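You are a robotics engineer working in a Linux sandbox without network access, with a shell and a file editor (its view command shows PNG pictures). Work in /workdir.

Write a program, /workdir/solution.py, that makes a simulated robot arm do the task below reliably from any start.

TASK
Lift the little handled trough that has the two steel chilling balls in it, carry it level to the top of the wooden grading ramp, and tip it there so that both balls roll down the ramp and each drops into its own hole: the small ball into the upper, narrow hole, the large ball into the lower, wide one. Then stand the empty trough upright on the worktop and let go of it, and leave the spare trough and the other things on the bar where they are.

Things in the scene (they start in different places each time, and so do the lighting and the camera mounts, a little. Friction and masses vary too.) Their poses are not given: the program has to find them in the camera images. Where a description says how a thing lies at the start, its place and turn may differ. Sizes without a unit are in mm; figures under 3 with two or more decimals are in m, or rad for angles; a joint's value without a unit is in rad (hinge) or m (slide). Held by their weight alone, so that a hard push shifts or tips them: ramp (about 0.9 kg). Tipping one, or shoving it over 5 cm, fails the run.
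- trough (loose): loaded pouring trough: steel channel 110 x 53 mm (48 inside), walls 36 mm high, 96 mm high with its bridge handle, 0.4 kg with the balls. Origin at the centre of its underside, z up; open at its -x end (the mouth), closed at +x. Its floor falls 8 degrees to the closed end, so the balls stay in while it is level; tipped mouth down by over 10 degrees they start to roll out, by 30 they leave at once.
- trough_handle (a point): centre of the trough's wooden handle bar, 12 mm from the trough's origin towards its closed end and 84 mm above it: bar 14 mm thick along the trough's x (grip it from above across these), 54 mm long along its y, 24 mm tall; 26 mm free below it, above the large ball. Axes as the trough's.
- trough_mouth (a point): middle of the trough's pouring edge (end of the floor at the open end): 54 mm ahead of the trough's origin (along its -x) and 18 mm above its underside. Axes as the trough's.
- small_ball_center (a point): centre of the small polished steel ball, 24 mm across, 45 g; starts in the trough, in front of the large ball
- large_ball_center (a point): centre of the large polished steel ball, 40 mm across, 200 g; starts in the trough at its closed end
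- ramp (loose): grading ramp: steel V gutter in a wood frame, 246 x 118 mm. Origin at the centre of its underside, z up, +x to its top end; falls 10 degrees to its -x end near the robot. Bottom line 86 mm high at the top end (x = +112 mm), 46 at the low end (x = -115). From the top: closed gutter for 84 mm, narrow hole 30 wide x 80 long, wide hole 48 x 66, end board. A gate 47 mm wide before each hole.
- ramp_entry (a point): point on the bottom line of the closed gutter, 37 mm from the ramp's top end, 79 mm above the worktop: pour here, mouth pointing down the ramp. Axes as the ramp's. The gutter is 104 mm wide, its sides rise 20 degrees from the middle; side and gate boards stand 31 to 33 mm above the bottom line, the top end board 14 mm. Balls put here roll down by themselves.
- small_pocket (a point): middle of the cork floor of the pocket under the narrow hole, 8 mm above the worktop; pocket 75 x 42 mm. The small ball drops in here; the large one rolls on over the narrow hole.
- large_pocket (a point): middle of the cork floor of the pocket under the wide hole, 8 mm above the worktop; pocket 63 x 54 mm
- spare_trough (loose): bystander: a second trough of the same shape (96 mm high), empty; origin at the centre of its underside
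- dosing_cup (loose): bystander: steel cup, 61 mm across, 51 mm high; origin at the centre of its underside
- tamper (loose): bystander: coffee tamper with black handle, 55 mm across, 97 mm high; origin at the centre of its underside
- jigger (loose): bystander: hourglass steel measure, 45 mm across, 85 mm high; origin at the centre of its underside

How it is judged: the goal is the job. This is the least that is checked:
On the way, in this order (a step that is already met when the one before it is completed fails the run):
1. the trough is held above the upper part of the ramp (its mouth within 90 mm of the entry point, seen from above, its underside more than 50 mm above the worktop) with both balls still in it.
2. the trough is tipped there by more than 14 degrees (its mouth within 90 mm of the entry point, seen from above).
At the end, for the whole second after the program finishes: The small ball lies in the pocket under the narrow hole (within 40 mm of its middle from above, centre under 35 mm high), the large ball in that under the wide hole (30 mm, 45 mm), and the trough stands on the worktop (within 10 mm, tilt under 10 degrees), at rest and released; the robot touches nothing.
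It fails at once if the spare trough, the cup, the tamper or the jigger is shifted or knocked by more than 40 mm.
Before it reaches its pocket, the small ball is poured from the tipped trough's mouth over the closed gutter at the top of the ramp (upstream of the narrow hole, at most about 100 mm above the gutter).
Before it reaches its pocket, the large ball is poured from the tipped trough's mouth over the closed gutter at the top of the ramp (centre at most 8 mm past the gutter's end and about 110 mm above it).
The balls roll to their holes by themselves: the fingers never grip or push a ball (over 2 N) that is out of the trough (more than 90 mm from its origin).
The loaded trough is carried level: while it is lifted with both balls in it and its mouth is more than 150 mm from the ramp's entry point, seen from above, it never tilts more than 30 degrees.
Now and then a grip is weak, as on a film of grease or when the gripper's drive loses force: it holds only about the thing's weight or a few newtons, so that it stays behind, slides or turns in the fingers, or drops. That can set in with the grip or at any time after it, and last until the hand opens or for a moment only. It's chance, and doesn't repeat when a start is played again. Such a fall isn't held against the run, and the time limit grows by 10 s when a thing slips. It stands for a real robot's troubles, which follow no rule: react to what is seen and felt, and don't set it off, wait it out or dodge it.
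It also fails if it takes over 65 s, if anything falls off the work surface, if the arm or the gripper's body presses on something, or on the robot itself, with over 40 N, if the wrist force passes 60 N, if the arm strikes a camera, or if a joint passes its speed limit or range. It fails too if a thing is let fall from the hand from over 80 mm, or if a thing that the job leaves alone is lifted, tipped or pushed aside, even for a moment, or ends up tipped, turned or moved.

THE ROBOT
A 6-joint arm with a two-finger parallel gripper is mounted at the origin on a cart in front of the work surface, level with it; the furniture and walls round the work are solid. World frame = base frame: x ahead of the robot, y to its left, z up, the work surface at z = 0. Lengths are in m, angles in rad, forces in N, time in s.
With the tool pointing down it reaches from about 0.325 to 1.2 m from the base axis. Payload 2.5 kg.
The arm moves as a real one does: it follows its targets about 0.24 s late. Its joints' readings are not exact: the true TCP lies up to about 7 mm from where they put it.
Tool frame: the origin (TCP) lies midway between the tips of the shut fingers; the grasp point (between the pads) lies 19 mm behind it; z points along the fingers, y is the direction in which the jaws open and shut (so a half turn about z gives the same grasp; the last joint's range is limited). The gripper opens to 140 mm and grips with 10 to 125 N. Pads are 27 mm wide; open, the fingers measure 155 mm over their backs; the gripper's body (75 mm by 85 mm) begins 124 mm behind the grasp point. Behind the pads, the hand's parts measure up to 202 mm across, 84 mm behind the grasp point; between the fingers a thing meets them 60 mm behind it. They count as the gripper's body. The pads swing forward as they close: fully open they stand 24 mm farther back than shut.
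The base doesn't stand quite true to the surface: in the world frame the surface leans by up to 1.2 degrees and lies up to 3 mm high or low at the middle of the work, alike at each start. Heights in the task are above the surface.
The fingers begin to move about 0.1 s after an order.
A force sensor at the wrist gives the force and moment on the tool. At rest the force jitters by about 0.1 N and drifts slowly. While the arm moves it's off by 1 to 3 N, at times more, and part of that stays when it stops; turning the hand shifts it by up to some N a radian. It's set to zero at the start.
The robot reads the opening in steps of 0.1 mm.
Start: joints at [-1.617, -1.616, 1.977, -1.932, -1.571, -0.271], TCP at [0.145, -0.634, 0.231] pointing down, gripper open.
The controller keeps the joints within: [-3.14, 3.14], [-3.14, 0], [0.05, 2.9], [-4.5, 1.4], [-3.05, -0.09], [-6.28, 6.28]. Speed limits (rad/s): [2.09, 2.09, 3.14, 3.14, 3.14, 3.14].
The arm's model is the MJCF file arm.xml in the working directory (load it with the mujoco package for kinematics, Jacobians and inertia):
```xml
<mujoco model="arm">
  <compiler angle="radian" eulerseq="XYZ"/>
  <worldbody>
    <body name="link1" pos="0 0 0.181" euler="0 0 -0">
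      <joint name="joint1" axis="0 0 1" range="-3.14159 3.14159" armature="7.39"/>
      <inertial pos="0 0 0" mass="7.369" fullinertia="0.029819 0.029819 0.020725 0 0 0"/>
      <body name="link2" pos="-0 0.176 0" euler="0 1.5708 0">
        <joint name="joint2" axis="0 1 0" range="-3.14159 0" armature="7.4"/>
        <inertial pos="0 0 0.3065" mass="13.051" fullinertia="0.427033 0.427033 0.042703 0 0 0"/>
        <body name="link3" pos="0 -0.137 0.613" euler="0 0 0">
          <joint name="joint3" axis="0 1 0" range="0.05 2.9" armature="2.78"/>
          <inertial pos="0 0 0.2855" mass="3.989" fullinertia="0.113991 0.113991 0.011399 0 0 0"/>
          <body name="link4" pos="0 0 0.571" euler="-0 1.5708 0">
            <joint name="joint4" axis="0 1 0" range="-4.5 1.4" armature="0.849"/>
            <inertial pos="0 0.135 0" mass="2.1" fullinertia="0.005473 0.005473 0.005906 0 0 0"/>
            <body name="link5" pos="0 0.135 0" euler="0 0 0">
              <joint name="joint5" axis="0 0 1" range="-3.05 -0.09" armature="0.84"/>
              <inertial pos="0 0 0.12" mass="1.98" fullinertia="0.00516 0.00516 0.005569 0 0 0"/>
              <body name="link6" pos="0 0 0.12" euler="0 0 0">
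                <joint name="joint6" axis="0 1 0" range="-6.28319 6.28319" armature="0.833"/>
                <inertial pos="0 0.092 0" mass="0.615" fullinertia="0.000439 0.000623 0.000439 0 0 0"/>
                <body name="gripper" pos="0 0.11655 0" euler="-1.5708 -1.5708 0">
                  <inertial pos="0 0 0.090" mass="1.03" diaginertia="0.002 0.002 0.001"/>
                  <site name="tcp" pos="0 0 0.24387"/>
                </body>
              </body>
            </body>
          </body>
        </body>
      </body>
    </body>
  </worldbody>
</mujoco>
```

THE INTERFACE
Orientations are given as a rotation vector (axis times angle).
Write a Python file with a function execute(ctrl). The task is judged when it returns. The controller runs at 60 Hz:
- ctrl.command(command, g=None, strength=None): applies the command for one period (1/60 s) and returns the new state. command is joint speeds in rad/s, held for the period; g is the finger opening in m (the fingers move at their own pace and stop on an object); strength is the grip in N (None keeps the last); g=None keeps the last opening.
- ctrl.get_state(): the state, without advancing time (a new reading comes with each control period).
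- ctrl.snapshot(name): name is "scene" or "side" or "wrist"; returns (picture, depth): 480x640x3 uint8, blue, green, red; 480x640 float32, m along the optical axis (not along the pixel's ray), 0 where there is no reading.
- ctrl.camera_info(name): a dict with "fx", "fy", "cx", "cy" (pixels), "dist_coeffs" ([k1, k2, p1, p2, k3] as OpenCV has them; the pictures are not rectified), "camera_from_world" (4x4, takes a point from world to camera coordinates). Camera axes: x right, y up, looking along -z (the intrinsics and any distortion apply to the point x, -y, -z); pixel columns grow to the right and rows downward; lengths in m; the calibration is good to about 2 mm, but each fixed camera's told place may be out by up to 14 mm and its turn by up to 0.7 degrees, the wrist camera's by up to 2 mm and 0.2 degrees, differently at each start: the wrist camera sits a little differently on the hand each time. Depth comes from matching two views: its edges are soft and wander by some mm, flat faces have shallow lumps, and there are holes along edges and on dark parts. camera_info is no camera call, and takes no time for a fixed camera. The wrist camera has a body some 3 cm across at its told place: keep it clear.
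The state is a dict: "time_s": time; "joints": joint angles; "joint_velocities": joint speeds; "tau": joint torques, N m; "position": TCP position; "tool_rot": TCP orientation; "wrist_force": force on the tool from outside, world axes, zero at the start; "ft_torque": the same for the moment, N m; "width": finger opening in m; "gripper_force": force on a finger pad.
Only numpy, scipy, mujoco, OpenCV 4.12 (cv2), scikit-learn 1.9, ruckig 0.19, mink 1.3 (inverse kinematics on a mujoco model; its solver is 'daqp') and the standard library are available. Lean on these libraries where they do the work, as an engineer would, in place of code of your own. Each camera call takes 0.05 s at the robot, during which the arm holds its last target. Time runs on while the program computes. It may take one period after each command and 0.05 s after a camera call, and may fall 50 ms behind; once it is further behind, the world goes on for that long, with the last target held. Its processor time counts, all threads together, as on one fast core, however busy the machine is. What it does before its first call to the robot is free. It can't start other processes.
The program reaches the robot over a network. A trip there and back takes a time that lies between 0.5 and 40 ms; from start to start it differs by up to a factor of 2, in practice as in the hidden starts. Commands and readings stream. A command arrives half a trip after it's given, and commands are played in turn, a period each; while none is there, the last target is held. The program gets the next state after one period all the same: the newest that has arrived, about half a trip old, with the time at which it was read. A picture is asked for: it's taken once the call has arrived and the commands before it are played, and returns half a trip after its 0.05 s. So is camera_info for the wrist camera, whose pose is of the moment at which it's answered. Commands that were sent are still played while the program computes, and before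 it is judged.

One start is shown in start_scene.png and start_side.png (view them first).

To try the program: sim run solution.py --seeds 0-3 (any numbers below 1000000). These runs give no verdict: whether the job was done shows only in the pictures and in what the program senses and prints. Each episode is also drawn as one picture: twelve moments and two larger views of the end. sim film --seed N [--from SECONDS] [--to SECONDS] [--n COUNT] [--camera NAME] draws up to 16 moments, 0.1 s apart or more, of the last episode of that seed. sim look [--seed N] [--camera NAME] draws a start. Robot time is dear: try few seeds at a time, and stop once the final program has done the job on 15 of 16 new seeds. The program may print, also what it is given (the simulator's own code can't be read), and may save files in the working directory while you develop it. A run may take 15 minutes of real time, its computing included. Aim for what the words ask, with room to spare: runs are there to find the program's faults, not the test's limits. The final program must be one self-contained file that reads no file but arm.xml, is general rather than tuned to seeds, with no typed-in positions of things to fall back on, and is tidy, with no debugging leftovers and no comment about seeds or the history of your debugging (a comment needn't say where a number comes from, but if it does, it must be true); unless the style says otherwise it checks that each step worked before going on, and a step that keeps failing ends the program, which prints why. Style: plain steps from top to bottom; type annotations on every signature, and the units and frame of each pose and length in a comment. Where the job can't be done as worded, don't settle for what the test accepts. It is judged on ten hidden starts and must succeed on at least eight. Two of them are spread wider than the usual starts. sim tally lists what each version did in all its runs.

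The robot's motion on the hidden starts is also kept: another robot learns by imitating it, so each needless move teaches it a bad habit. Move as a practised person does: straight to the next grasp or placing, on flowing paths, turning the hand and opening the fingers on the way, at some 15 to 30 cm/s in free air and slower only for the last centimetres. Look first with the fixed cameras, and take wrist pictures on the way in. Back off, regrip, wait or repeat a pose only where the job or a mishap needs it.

View /workdir/start_scene.png

View /workdir/start_side.png

```bash
cd /workdir; ls -la; sim --help; sim run --help; sim look --help; sim film --help; nproc; python -V
```

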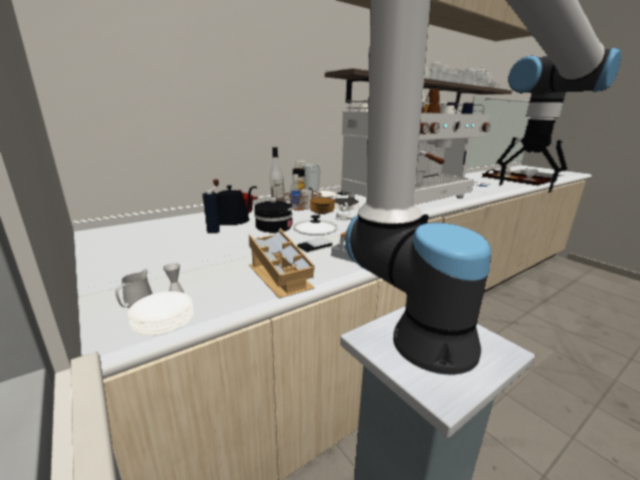

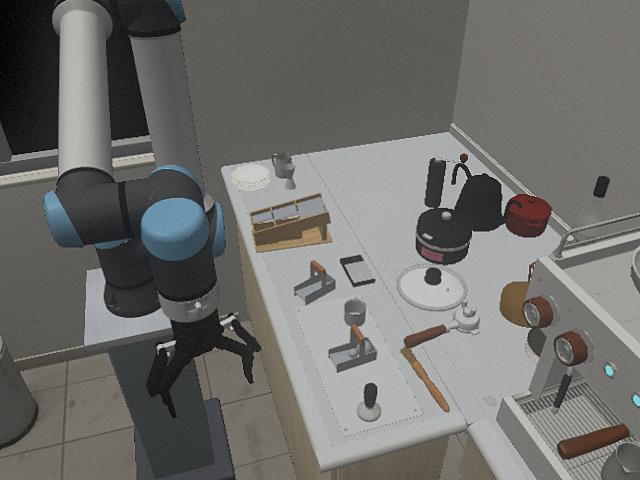

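```text
total 876
drwxr-xr-x  3 agent agent   4096 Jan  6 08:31 .
drwxr-xr-x 23 root  root    4096 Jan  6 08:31 ..
-rw-r--r--  1 agent agent   1916 Jan  1  1970 arm.xml
drwxr-xr-x  2 agent agent   4096 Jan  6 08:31 pics
-rw-r--r--  1 agent agent 339493 Jan  1  1970 start_scene.png
-rw-r--r--  1 agent agent 537806 Jan  1  1970 start_side.png
usage: sim [-h] {run,look,film,tally} ...

positional arguments:
  {run,look,film,tally}

options:
  -h, --help            show this help message and exit
usage: sim run [-h] [--seeds SEEDS] [--film] program

positional arguments:
  program

options:
  -h, --help     show this help message and exit
  --seeds SEEDS
  --film
usage: sim look [-h] [--seed SEED] [--camera CAMERA]

options:
  -h, --help       show this help message and exit
  --seed SEED
  --camera CAMERA
usage: sim film [-h] [--seed SEED] [--from START] [--to STOP] [--n N]
                [--camera CAMERA]

options:
  -h, --help       show this help message and exit
  --seed SEED
  --from START
  --to STOP
  --n N
  --camera CAMERA
4
Python 3.13.15
```

```bash
cd /workdir; for s in 1 2 3 4 5 6; do sim look --seed $s --camera side; done; sim look --seed 1 --camera scene; sim look --seed 1 --camera wrist; ls pics; sim tally
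```

```text
picture: /workdir/pics/look_1.png
picture: /workdir/pics/look_2.png
picture: /workdir/pics/look_3.png
picture: /workdir/pics/look_4.png
picture: /workdir/pics/look_5.png
picture: /workdir/pics/look_6.png
picture: /workdir/pics/look_7.png
picture: /workdir/pics/look_8.png
look_1.png
look_2.png
look_3.png
look_4.png
look_5.png
look_6.png
look_7.png
look_8.png
no runs yet
```

```bash
cd /workdir; python -c "
import cv2,numpy as np
I=[cv2.imread(f'pics/look_{i}.png') for i in range(1,9)]
print([i.shape for i in I])
cv2.imwrite('m.png',np.vstack([np.hstack(I[i:i+2]) for i in (0,2,4,6)]))"
```

View /workdir/m.png

```text
[(480, 640, 3), (480, 640, 3), (480, 640, 3), (480, 640, 3), (480, 640, 3), (480, 640, 3), (480, 640, 3), (480, 640, 3)]
```

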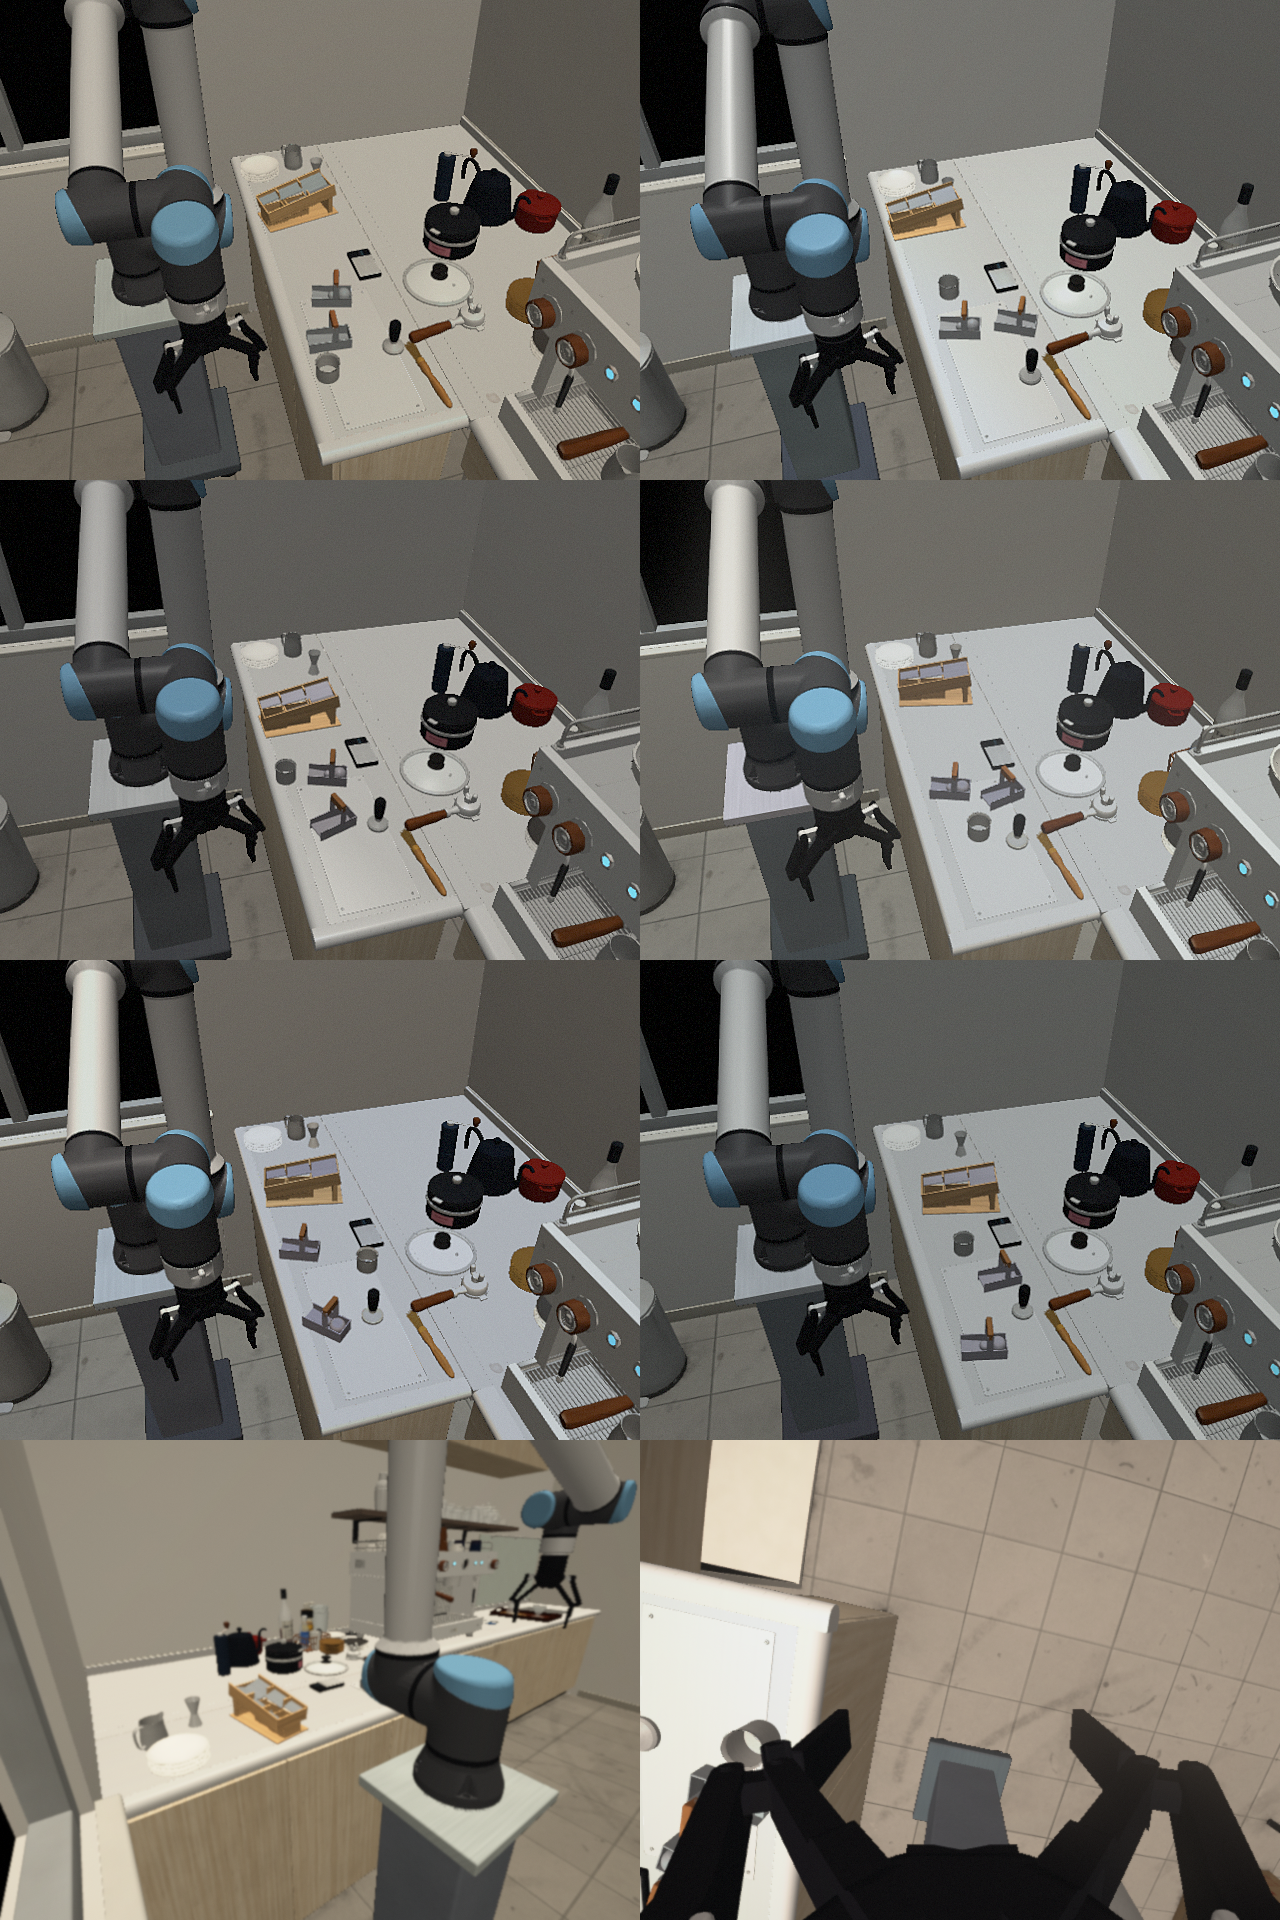

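```bash
cd /workdir; mkdir -p data; cat > probe0.py <<'E'
import pickle, time, numpy as np
def execute(ctrl):
    d={'state':ctrl.get_state()}
    for n in ('side','scene','wrist'):
        d[n]=(*ctrl.snapshot(n),ctrl.camera_info(n))
        print(n,d[n][2], ctrl.get_state()['time_s'])
    print(d['state'])
    pickle.dump(d,open(f'data/p0_{time.time_ns()}.pkl','wb'))
E
sim run probe0.py --seeds 0-2; ls data pics
```

```text
seed 0: ran (1.46 s)
  peaks (forces smoothed over 0.04 s; joint_speed as a share of its limit): {'wrist_N': 0.05, 'joint_speed': 0.0}
  printed:
    side {'fx': 562.4030305644135, 'fy': 562.4030305644135, 'cx': 320.15894226802186, 'cy': 244.1307348771467, 'dist_coeffs': array([-0.05238693,  0.        ,  0.        ,  0.        ,  0.        ]), 'camera_from_world': array([[ 0.95800151, -0.28628642, -0.01652866, -0.4939401 ],
           [ 0.18621114,  0.57721564,  0.79507705, -0.13601258],
           [-0.21807916, -0.76476284,  0.60628317, -1.60796762],
           [ 0.        ,  0.        ,  0.        ,  1.        ]])} 0.05
    scene {'fx': 329.86037818286866, 'fy': 329.86037818286866, 'cx': 320.5379527513717, 'cy': 241.268085296272, 'dist_coeffs': array([-0.00266555,  0.        ,  0.        ,  0.        ,  0.        ]), 'camera_from_world': array([[-0.60523   , -0.79533135, -0.03383329,  0.26606637],
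           [ 0.26560165, -0.241818  ,  0.933263  , -0.20763851],
           [-0.75043482,  0.55585258,  0.35759682, -0.74928033],
           [ 0.        ,  0.        ,  0.        ,  1.        ]])} 0.1
    wrist {'fx': 334.3473032345868, 'fy': 334.3473032345868, 'cx': 318.7238778058919, 'cy': 243.6791786846081, 'dist_coeffs': array([-0.04904495,  0.        ,  0.        ,  0.        ,  0.        ]), 'camera_from_world': array([[-9.74538680e-01, -2.24218956e-01, -4.70526831e-04,
             1.10539551e-03],
           [ 2.18805120e-01, -9.50545575e-01, -2.20425563e-01,
            -6.06536571e-01],
           [ 4.89763325e-02, -2.14916191e-01,  9.75403685e-01,
            -6.03383949e-01],
           [ 0.00000000e+00,  0.00000000e+00,  0.00000000e+00,
             1.00000000e+00]])} 0.1583
    {'time_s': 0.0, 'joints': array([-1.61700658, -1.61630345,  1.9774126 , -1.93189755, -1.57079804,
           -0.27101732]), 'joint_velocities': array([ 0.00097316, -0.00112869, -0.00322322, -0.00108376, -0.00321188,
            0.00011505]), 'tau': array([-3.81728998e-01, -4.01243534e+01, -4.46784083e+01, -4.25737567e+00,
           -4.61800798e-03,  3.02709380e-03]), 'position': array([ 0.14488317, -0.63365369,  0.23120724]), 'tool_rot': array([-2.45659093e+00,  1.95824701e+00,  9.48076121e-06]), 'wrist_force': array([0., 0., 0.]), 'ft_torque': array([-5.75076233e-05, -8.09150632e-04,  4.89463632e-04]), 'gripper_force': 0.0, 'width': 0.13996799999999998}
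seed 1: ran (1.46 s)
  peaks (forces smoothed over 0.04 s; joint_speed as a share of its limit): {'wrist_N': 0.05, 'joint_speed': 0.0}
  printed:
    side {'fx': 562.4030305644135, 'fy': 562.4030305644135, 'cx': 320.15894226802186, 'cy': 244.1307348771467, 'dist_coeffs': array([-0.05238693,  0.        ,  0.        ,  0.        ,  0.        ]), 'camera_from_world': array([[ 0.96157166, -0.27454508, -0.0022209 , -0.51037888],
           [ 0.17454265,  0.60503725,  0.77682996, -0.10319541],
           [-0.21193112, -0.74736532,  0.6297065 , -1.62005092],
           [ 0.        ,  0.        ,  0.        ,  1.        ]])} 0.05
    scene {'fx': 329.86037818286866, 'fy': 329.86037818286866, 'cx': 320.5379527513717, 'cy': 241.268085296272, 'dist_coeffs': array([-0.00266555,  0.        ,  0.        ,  0.        ,  0.        ]), 'camera_from_world': array([[-0.57490926, -0.81809686, -0.01403122,  0.30859298],
           [ 0.28262586, -0.21464707,  0.93490602, -0.21483894],
           [-0.76785544,  0.53352054,  0.35461791, -0.73524265],
           [ 0.        ,  0.        ,  0.        ,  1.        ]])} 0.1
    wrist {'fx': 334.3473032345868, 'fy': 334.3473032345868, 'cx': 318.7238778058919, 'cy': 243.6791786846081, 'dist_coeffs': array([-0.04904495,  0.        ,  0.        ,  0.        ,  0.        ]), 'camera_from_world': array([[-9.74538680e-01, -2.24218956e-01, -4.70526831e-04,
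             1.10591930e-03],
           [ 2.18805120e-01, -9.50545575e-01, -2.20425563e-01,
            -6.06536679e-01],
           [ 4.89763325e-02, -2.14916191e-01,  9.75403685e-01,
            -6.03383745e-01],
           [ 0.00000000e+00,  0.00000000e+00,  0.00000000e+00,
             1.00000000e+00]])} 0.1583
    {'time_s': 0.0, 'joints': array([-1.61699858, -1.61629612,  1.97740144, -1.93190551, -1.57079578,
           -0.27099615]), 'joint_velocities': array([-1.06654425e-03,  3.09160421e-04, -2.78818251e-03,  2.10749171e-05,
            2.46397861e-03,  2.68868634e-03]), 'tau': array([-3.80166008e-01, -4.01338047e+01, -4.46748410e+01, -4.25630529e+00,
            3.34664346e-03,  6.85599292e-03]), 'position': array([ 0.14488861, -0.63366207,  0.2312109 ]), 'tool_rot': array([ 2.45658008e+00, -1.95826481e+00,  4.26007491e-06]), 'wrist_force': array([0., 0., 0.]), 'ft_torque': array([0.00937852, 0.00625198, 0.00353393]), 'gripper_force': 0.0, 'width': 0.13996799999999998}
seed 2: ran (1.46 s)
  peaks (forces smoothed over 0.04 s; joint_speed as a share of its limit): {'wrist_N': 0.05, 'joint_speed': 0.0}
  printed:
    side {'fx': 562.4030305644135, 'fy': 562.4030305644135, 'cx': 320.15894226802186, 'cy': 244.1307348771467, 'dist_coeffs': array([-0.05238693,  0.        ,  0.        ,  0.        ,  0.        ]), 'camera_from_world': array([[ 9.61219436e-01, -2.75780081e-01, -1.59451897e-03,
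            -5.19680428e-01],
           [ 1.66149521e-01,  5.74472849e-01,  8.01483177e-01,
            -1.66682689e-01],
           [-2.20117087e-01, -7.70666136e-01,  5.98015196e-01,
            -1.61031609e+00],
           [ 0.00000000e+00,  0.00000000e+00,  0.00000000e+00,
             1.00000000e+00]])} 0.05
    scene {'fx': 329.86037818286866, 'fy': 329.86037818286866, 'cx': 320.5379527513717, 'cy': 241.268085296272, 'dist_coeffs': array([-0.00266555,  0.        ,  0.        ,  0.        ,  0.        ]), 'camera_from_world': array([[-0.58431676, -0.81147641, -0.00894149,  0.27168282],
           [ 0.28909321, -0.21843628,  0.93204651, -0.20956678],
           [-0.75828691,  0.54202548,  0.3622283 , -0.75521952],
           [ 0.        ,  0.        ,  0.        ,  1.        ]])} 0.1
    wrist {'fx': 334.3473032345868, 'fy': 334.3473032345868, 'cx': 318.7238778058919, 'cy': 243.6791786846081, 'dist_coeffs': array([-0.04904495,  0.        ,  0.        ,  0.        ,  0.        ]), 'camera_from_world': array([[-9.74538680e-01, -2.24218956e-01, -4.70526831e-04,
             1.10903880e-03],
           [ 2.18805120e-01, -9.50545575e-01, -2.20425563e-01,
            -6.06537315e-01],
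           [ 4.89763325e-02, -2.14916191e-01,  9.75403685e-01,
            -6.03382401e-01],
           [ 0.00000000e+00,  0.00000000e+00,  0.00000000e+00,
             1.00000000e+00]])} 0.1583
    {'time_s': 0.0, 'joints': array([-1.61698781, -1.61629584,  1.97740659, -1.93189829, -1.57080448,
           -0.27098973]), 'joint_velocities': array([-0.00143437, -0.00153241,  0.00160625,  0.00120805,  0.00103477,
           -0.00205379]), 'tau': array([-3.81703106e-01, -4.01401581e+01, -4.46786900e+01, -4.25751935e+00,
           -3.96400325e-03, -5.04781093e-03]), 'position': array([ 0.14489256, -0.63365489,  0.2312065 ]), 'tool_rot': array([-2.45658472e+00,  1.95825976e+00,  1.84632712e-05]), 'wrist_force': array([0., 0., 0.]), 'ft_torque': array([-0.00014397,  0.00136249,  0.00102745]), 'gripper_force': 0.0, 'width': 0.13996799999999998}
3 run
data:
p0_1799224416689134052.pkl
p0_1799224416716139361.pkl
p0_1799224417330511851.pkl

pics:
look_1.png
look_2.png
look_3.png
look_4.png
look_5.png
look_6.png
look_7.png
look_8.png
```

```bash
cd /workdir; cat > lib.py <<'E'
import numpy as np, cv2, pickle, glob
from scipy.spatial.transform import Rotation as R
def cloud(img,dep,info):
    K=np.array([[info['fx'],0,info['cx']],[0,info['fy'],info['cy']],[0,0,1]])
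    u,v=np.meshgrid(np.arange(640.),np.arange(480.))
    n=cv2.undistortPoints(np.stack([u,v],-1).reshape(-1,1,2),K,np.array(info['dist_coeffs'])).reshape(480,640,2)
    P=np.stack([n[...,0]*dep,-n[...,1]*dep,-dep],-1)
    T=np.linalg.inv(info['camera_from_world'])
    return P@T[:3,:3].T+T[:3,3]
def top(P,img,dep,x0=.25,x1=1.0,y0=-.65,y1=.65,res=.0015):
    m=(dep>0)&(P[...,2]>-.03)&(P[...,2]<.2)
    p=P[m];c=img[m];o=np.argsort(p[:,2]);p=p[o];c=c[o]
    H=int((x1-x0)/res);W=int((y1-y0)/res)
    A=np.zeros((H,W,3),np.uint8);B=A.copy()
    i=((x1-p[:,0])/res).astype(int);j=((y1-p[:,1])/res).astype(int)
    k=(i>=0)&(i<H-1)&(j>=0)&(j<W-1)
    h=cv2.applyColorMap(np.clip((p[:,2]+.02)/.14*255,0,255).astype(np.uint8)[:,None],cv2.COLORMAP_TURBO)[:,0]
    for a in (0,1):
      for b in (0,1):
        A[i[k]+a,j[k]+b]=c[k];B[i[k]+a,j[k]+b]=h[k]
    return np.hstack([A,B])
E
python -c "
from lib import *
out=[]
for f in sorted(glob.glob('data/p0*')):
    d=pickle.load(open(f,'rb'))
    P=cloud(*d['side']); out.append(top(P,*d['side'][:2]))
    for n in ('side','scene','wrist'): print(n,np.linalg.inv(d[n][2]['camera_from_world'])[:3,3])
out.append(top(cloud(*d['scene']),*d['scene'][:2]))
cv2.imwrite('m.png',np.vstack(out))
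s=d['state'];T=np.eye(4);T[:3,:3]=R.from_rotvec(s['tool_rot']).as_matrix();T[:3,3]=s['position']
print(T.round(3));print((np.linalg.inv(T)@np.linalg.inv(d['wrist'][2]['camera_from_world'])).round(4))
"
```

View /workdir/m.png

```text
side [ 0.17276309 -1.28857891  1.09575823]
scene [-0.35333992  0.58403543  0.47131712]
wrist [ 0.16334573 -0.70596934  0.45484561]
side [ 0.16543866 -1.28845481  1.09918839]
scene [-0.32642807  0.59861145  0.46591437]
wrist [ 0.16334261 -0.70596972  0.45484706]
side [ 0.14785818 -1.29261363  1.07486002]
scene [-0.34610557  0.5778896   0.4707235 ]
wrist [ 0.16334209 -0.70596978  0.45484728]
[[ 0.223 -0.975 -0.     0.145]
 [-0.975 -0.223  0.    -0.634]
 [-0.    -0.    -1.     0.231]
 [ 0.     0.     0.     1.   ]]
[[ 1.300e-03  9.754e-01  2.204e-01  7.460e-02]
 [ 1.000e+00 -1.400e-03  2.000e-04 -1.900e-03]
 [ 5.000e-04  2.204e-01 -9.754e-01 -2.236e-01]
 [ 0.000e+00  0.000e+00  0.000e+00  1.000e+00]]
```

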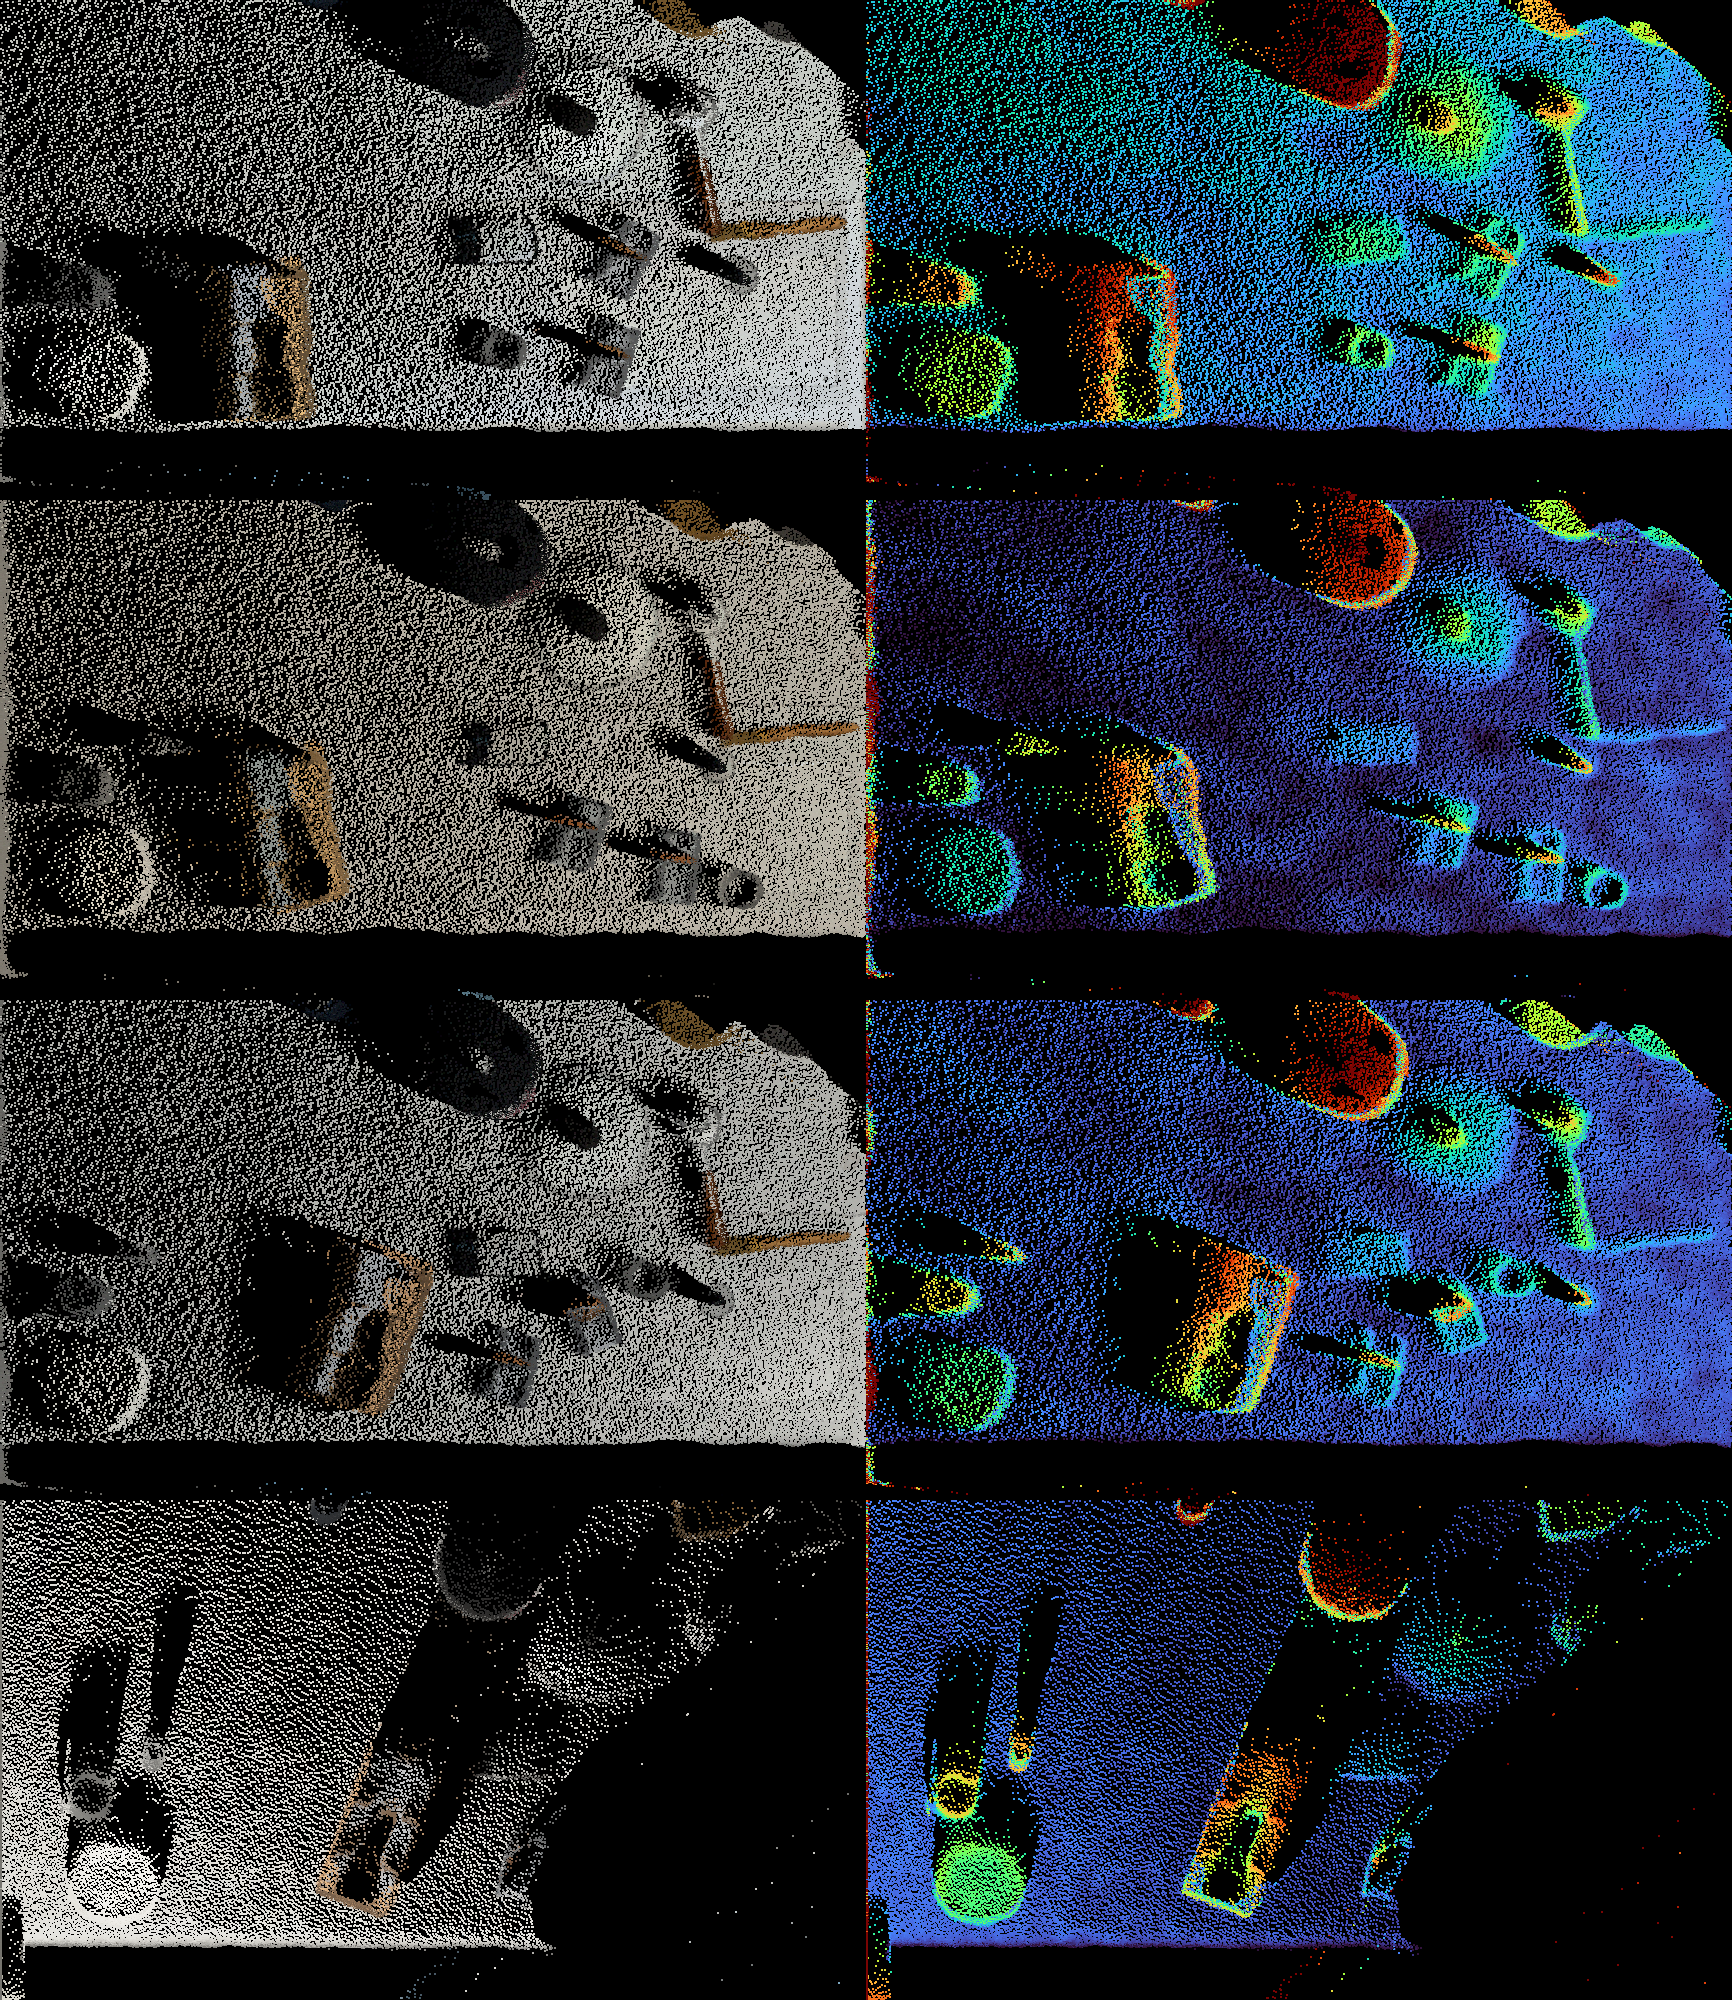

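```bash
cd /workdir; cat >> lib.py <<'E'
def hcol(P,dep,lo=-.01,hi=.125):
    h=cv2.applyColorMap(np.clip((P[...,2]-lo)/(hi-lo)*255,0,255).astype(np.uint8),cv2.COLORMAP_TURBO);h[dep==0]=0;return h
E
python -c "
from lib import *
out=[]
for f in sorted(glob.glob('data/p0*')):
    d=pickle.load(open(f,'rb'))
    P=cloud(*d['side']); s=np.s_[160:400,230:430]
    out.append(cv2.resize(np.vstack([d['side'][0][s],hcol(P,d['side'][1])[s]]),None,fx=3,fy=3,interpolation=cv2.INTER_NEAREST))
cv2.imwrite('m.png',np.hstack(out))
"
```

View /workdir/m.png

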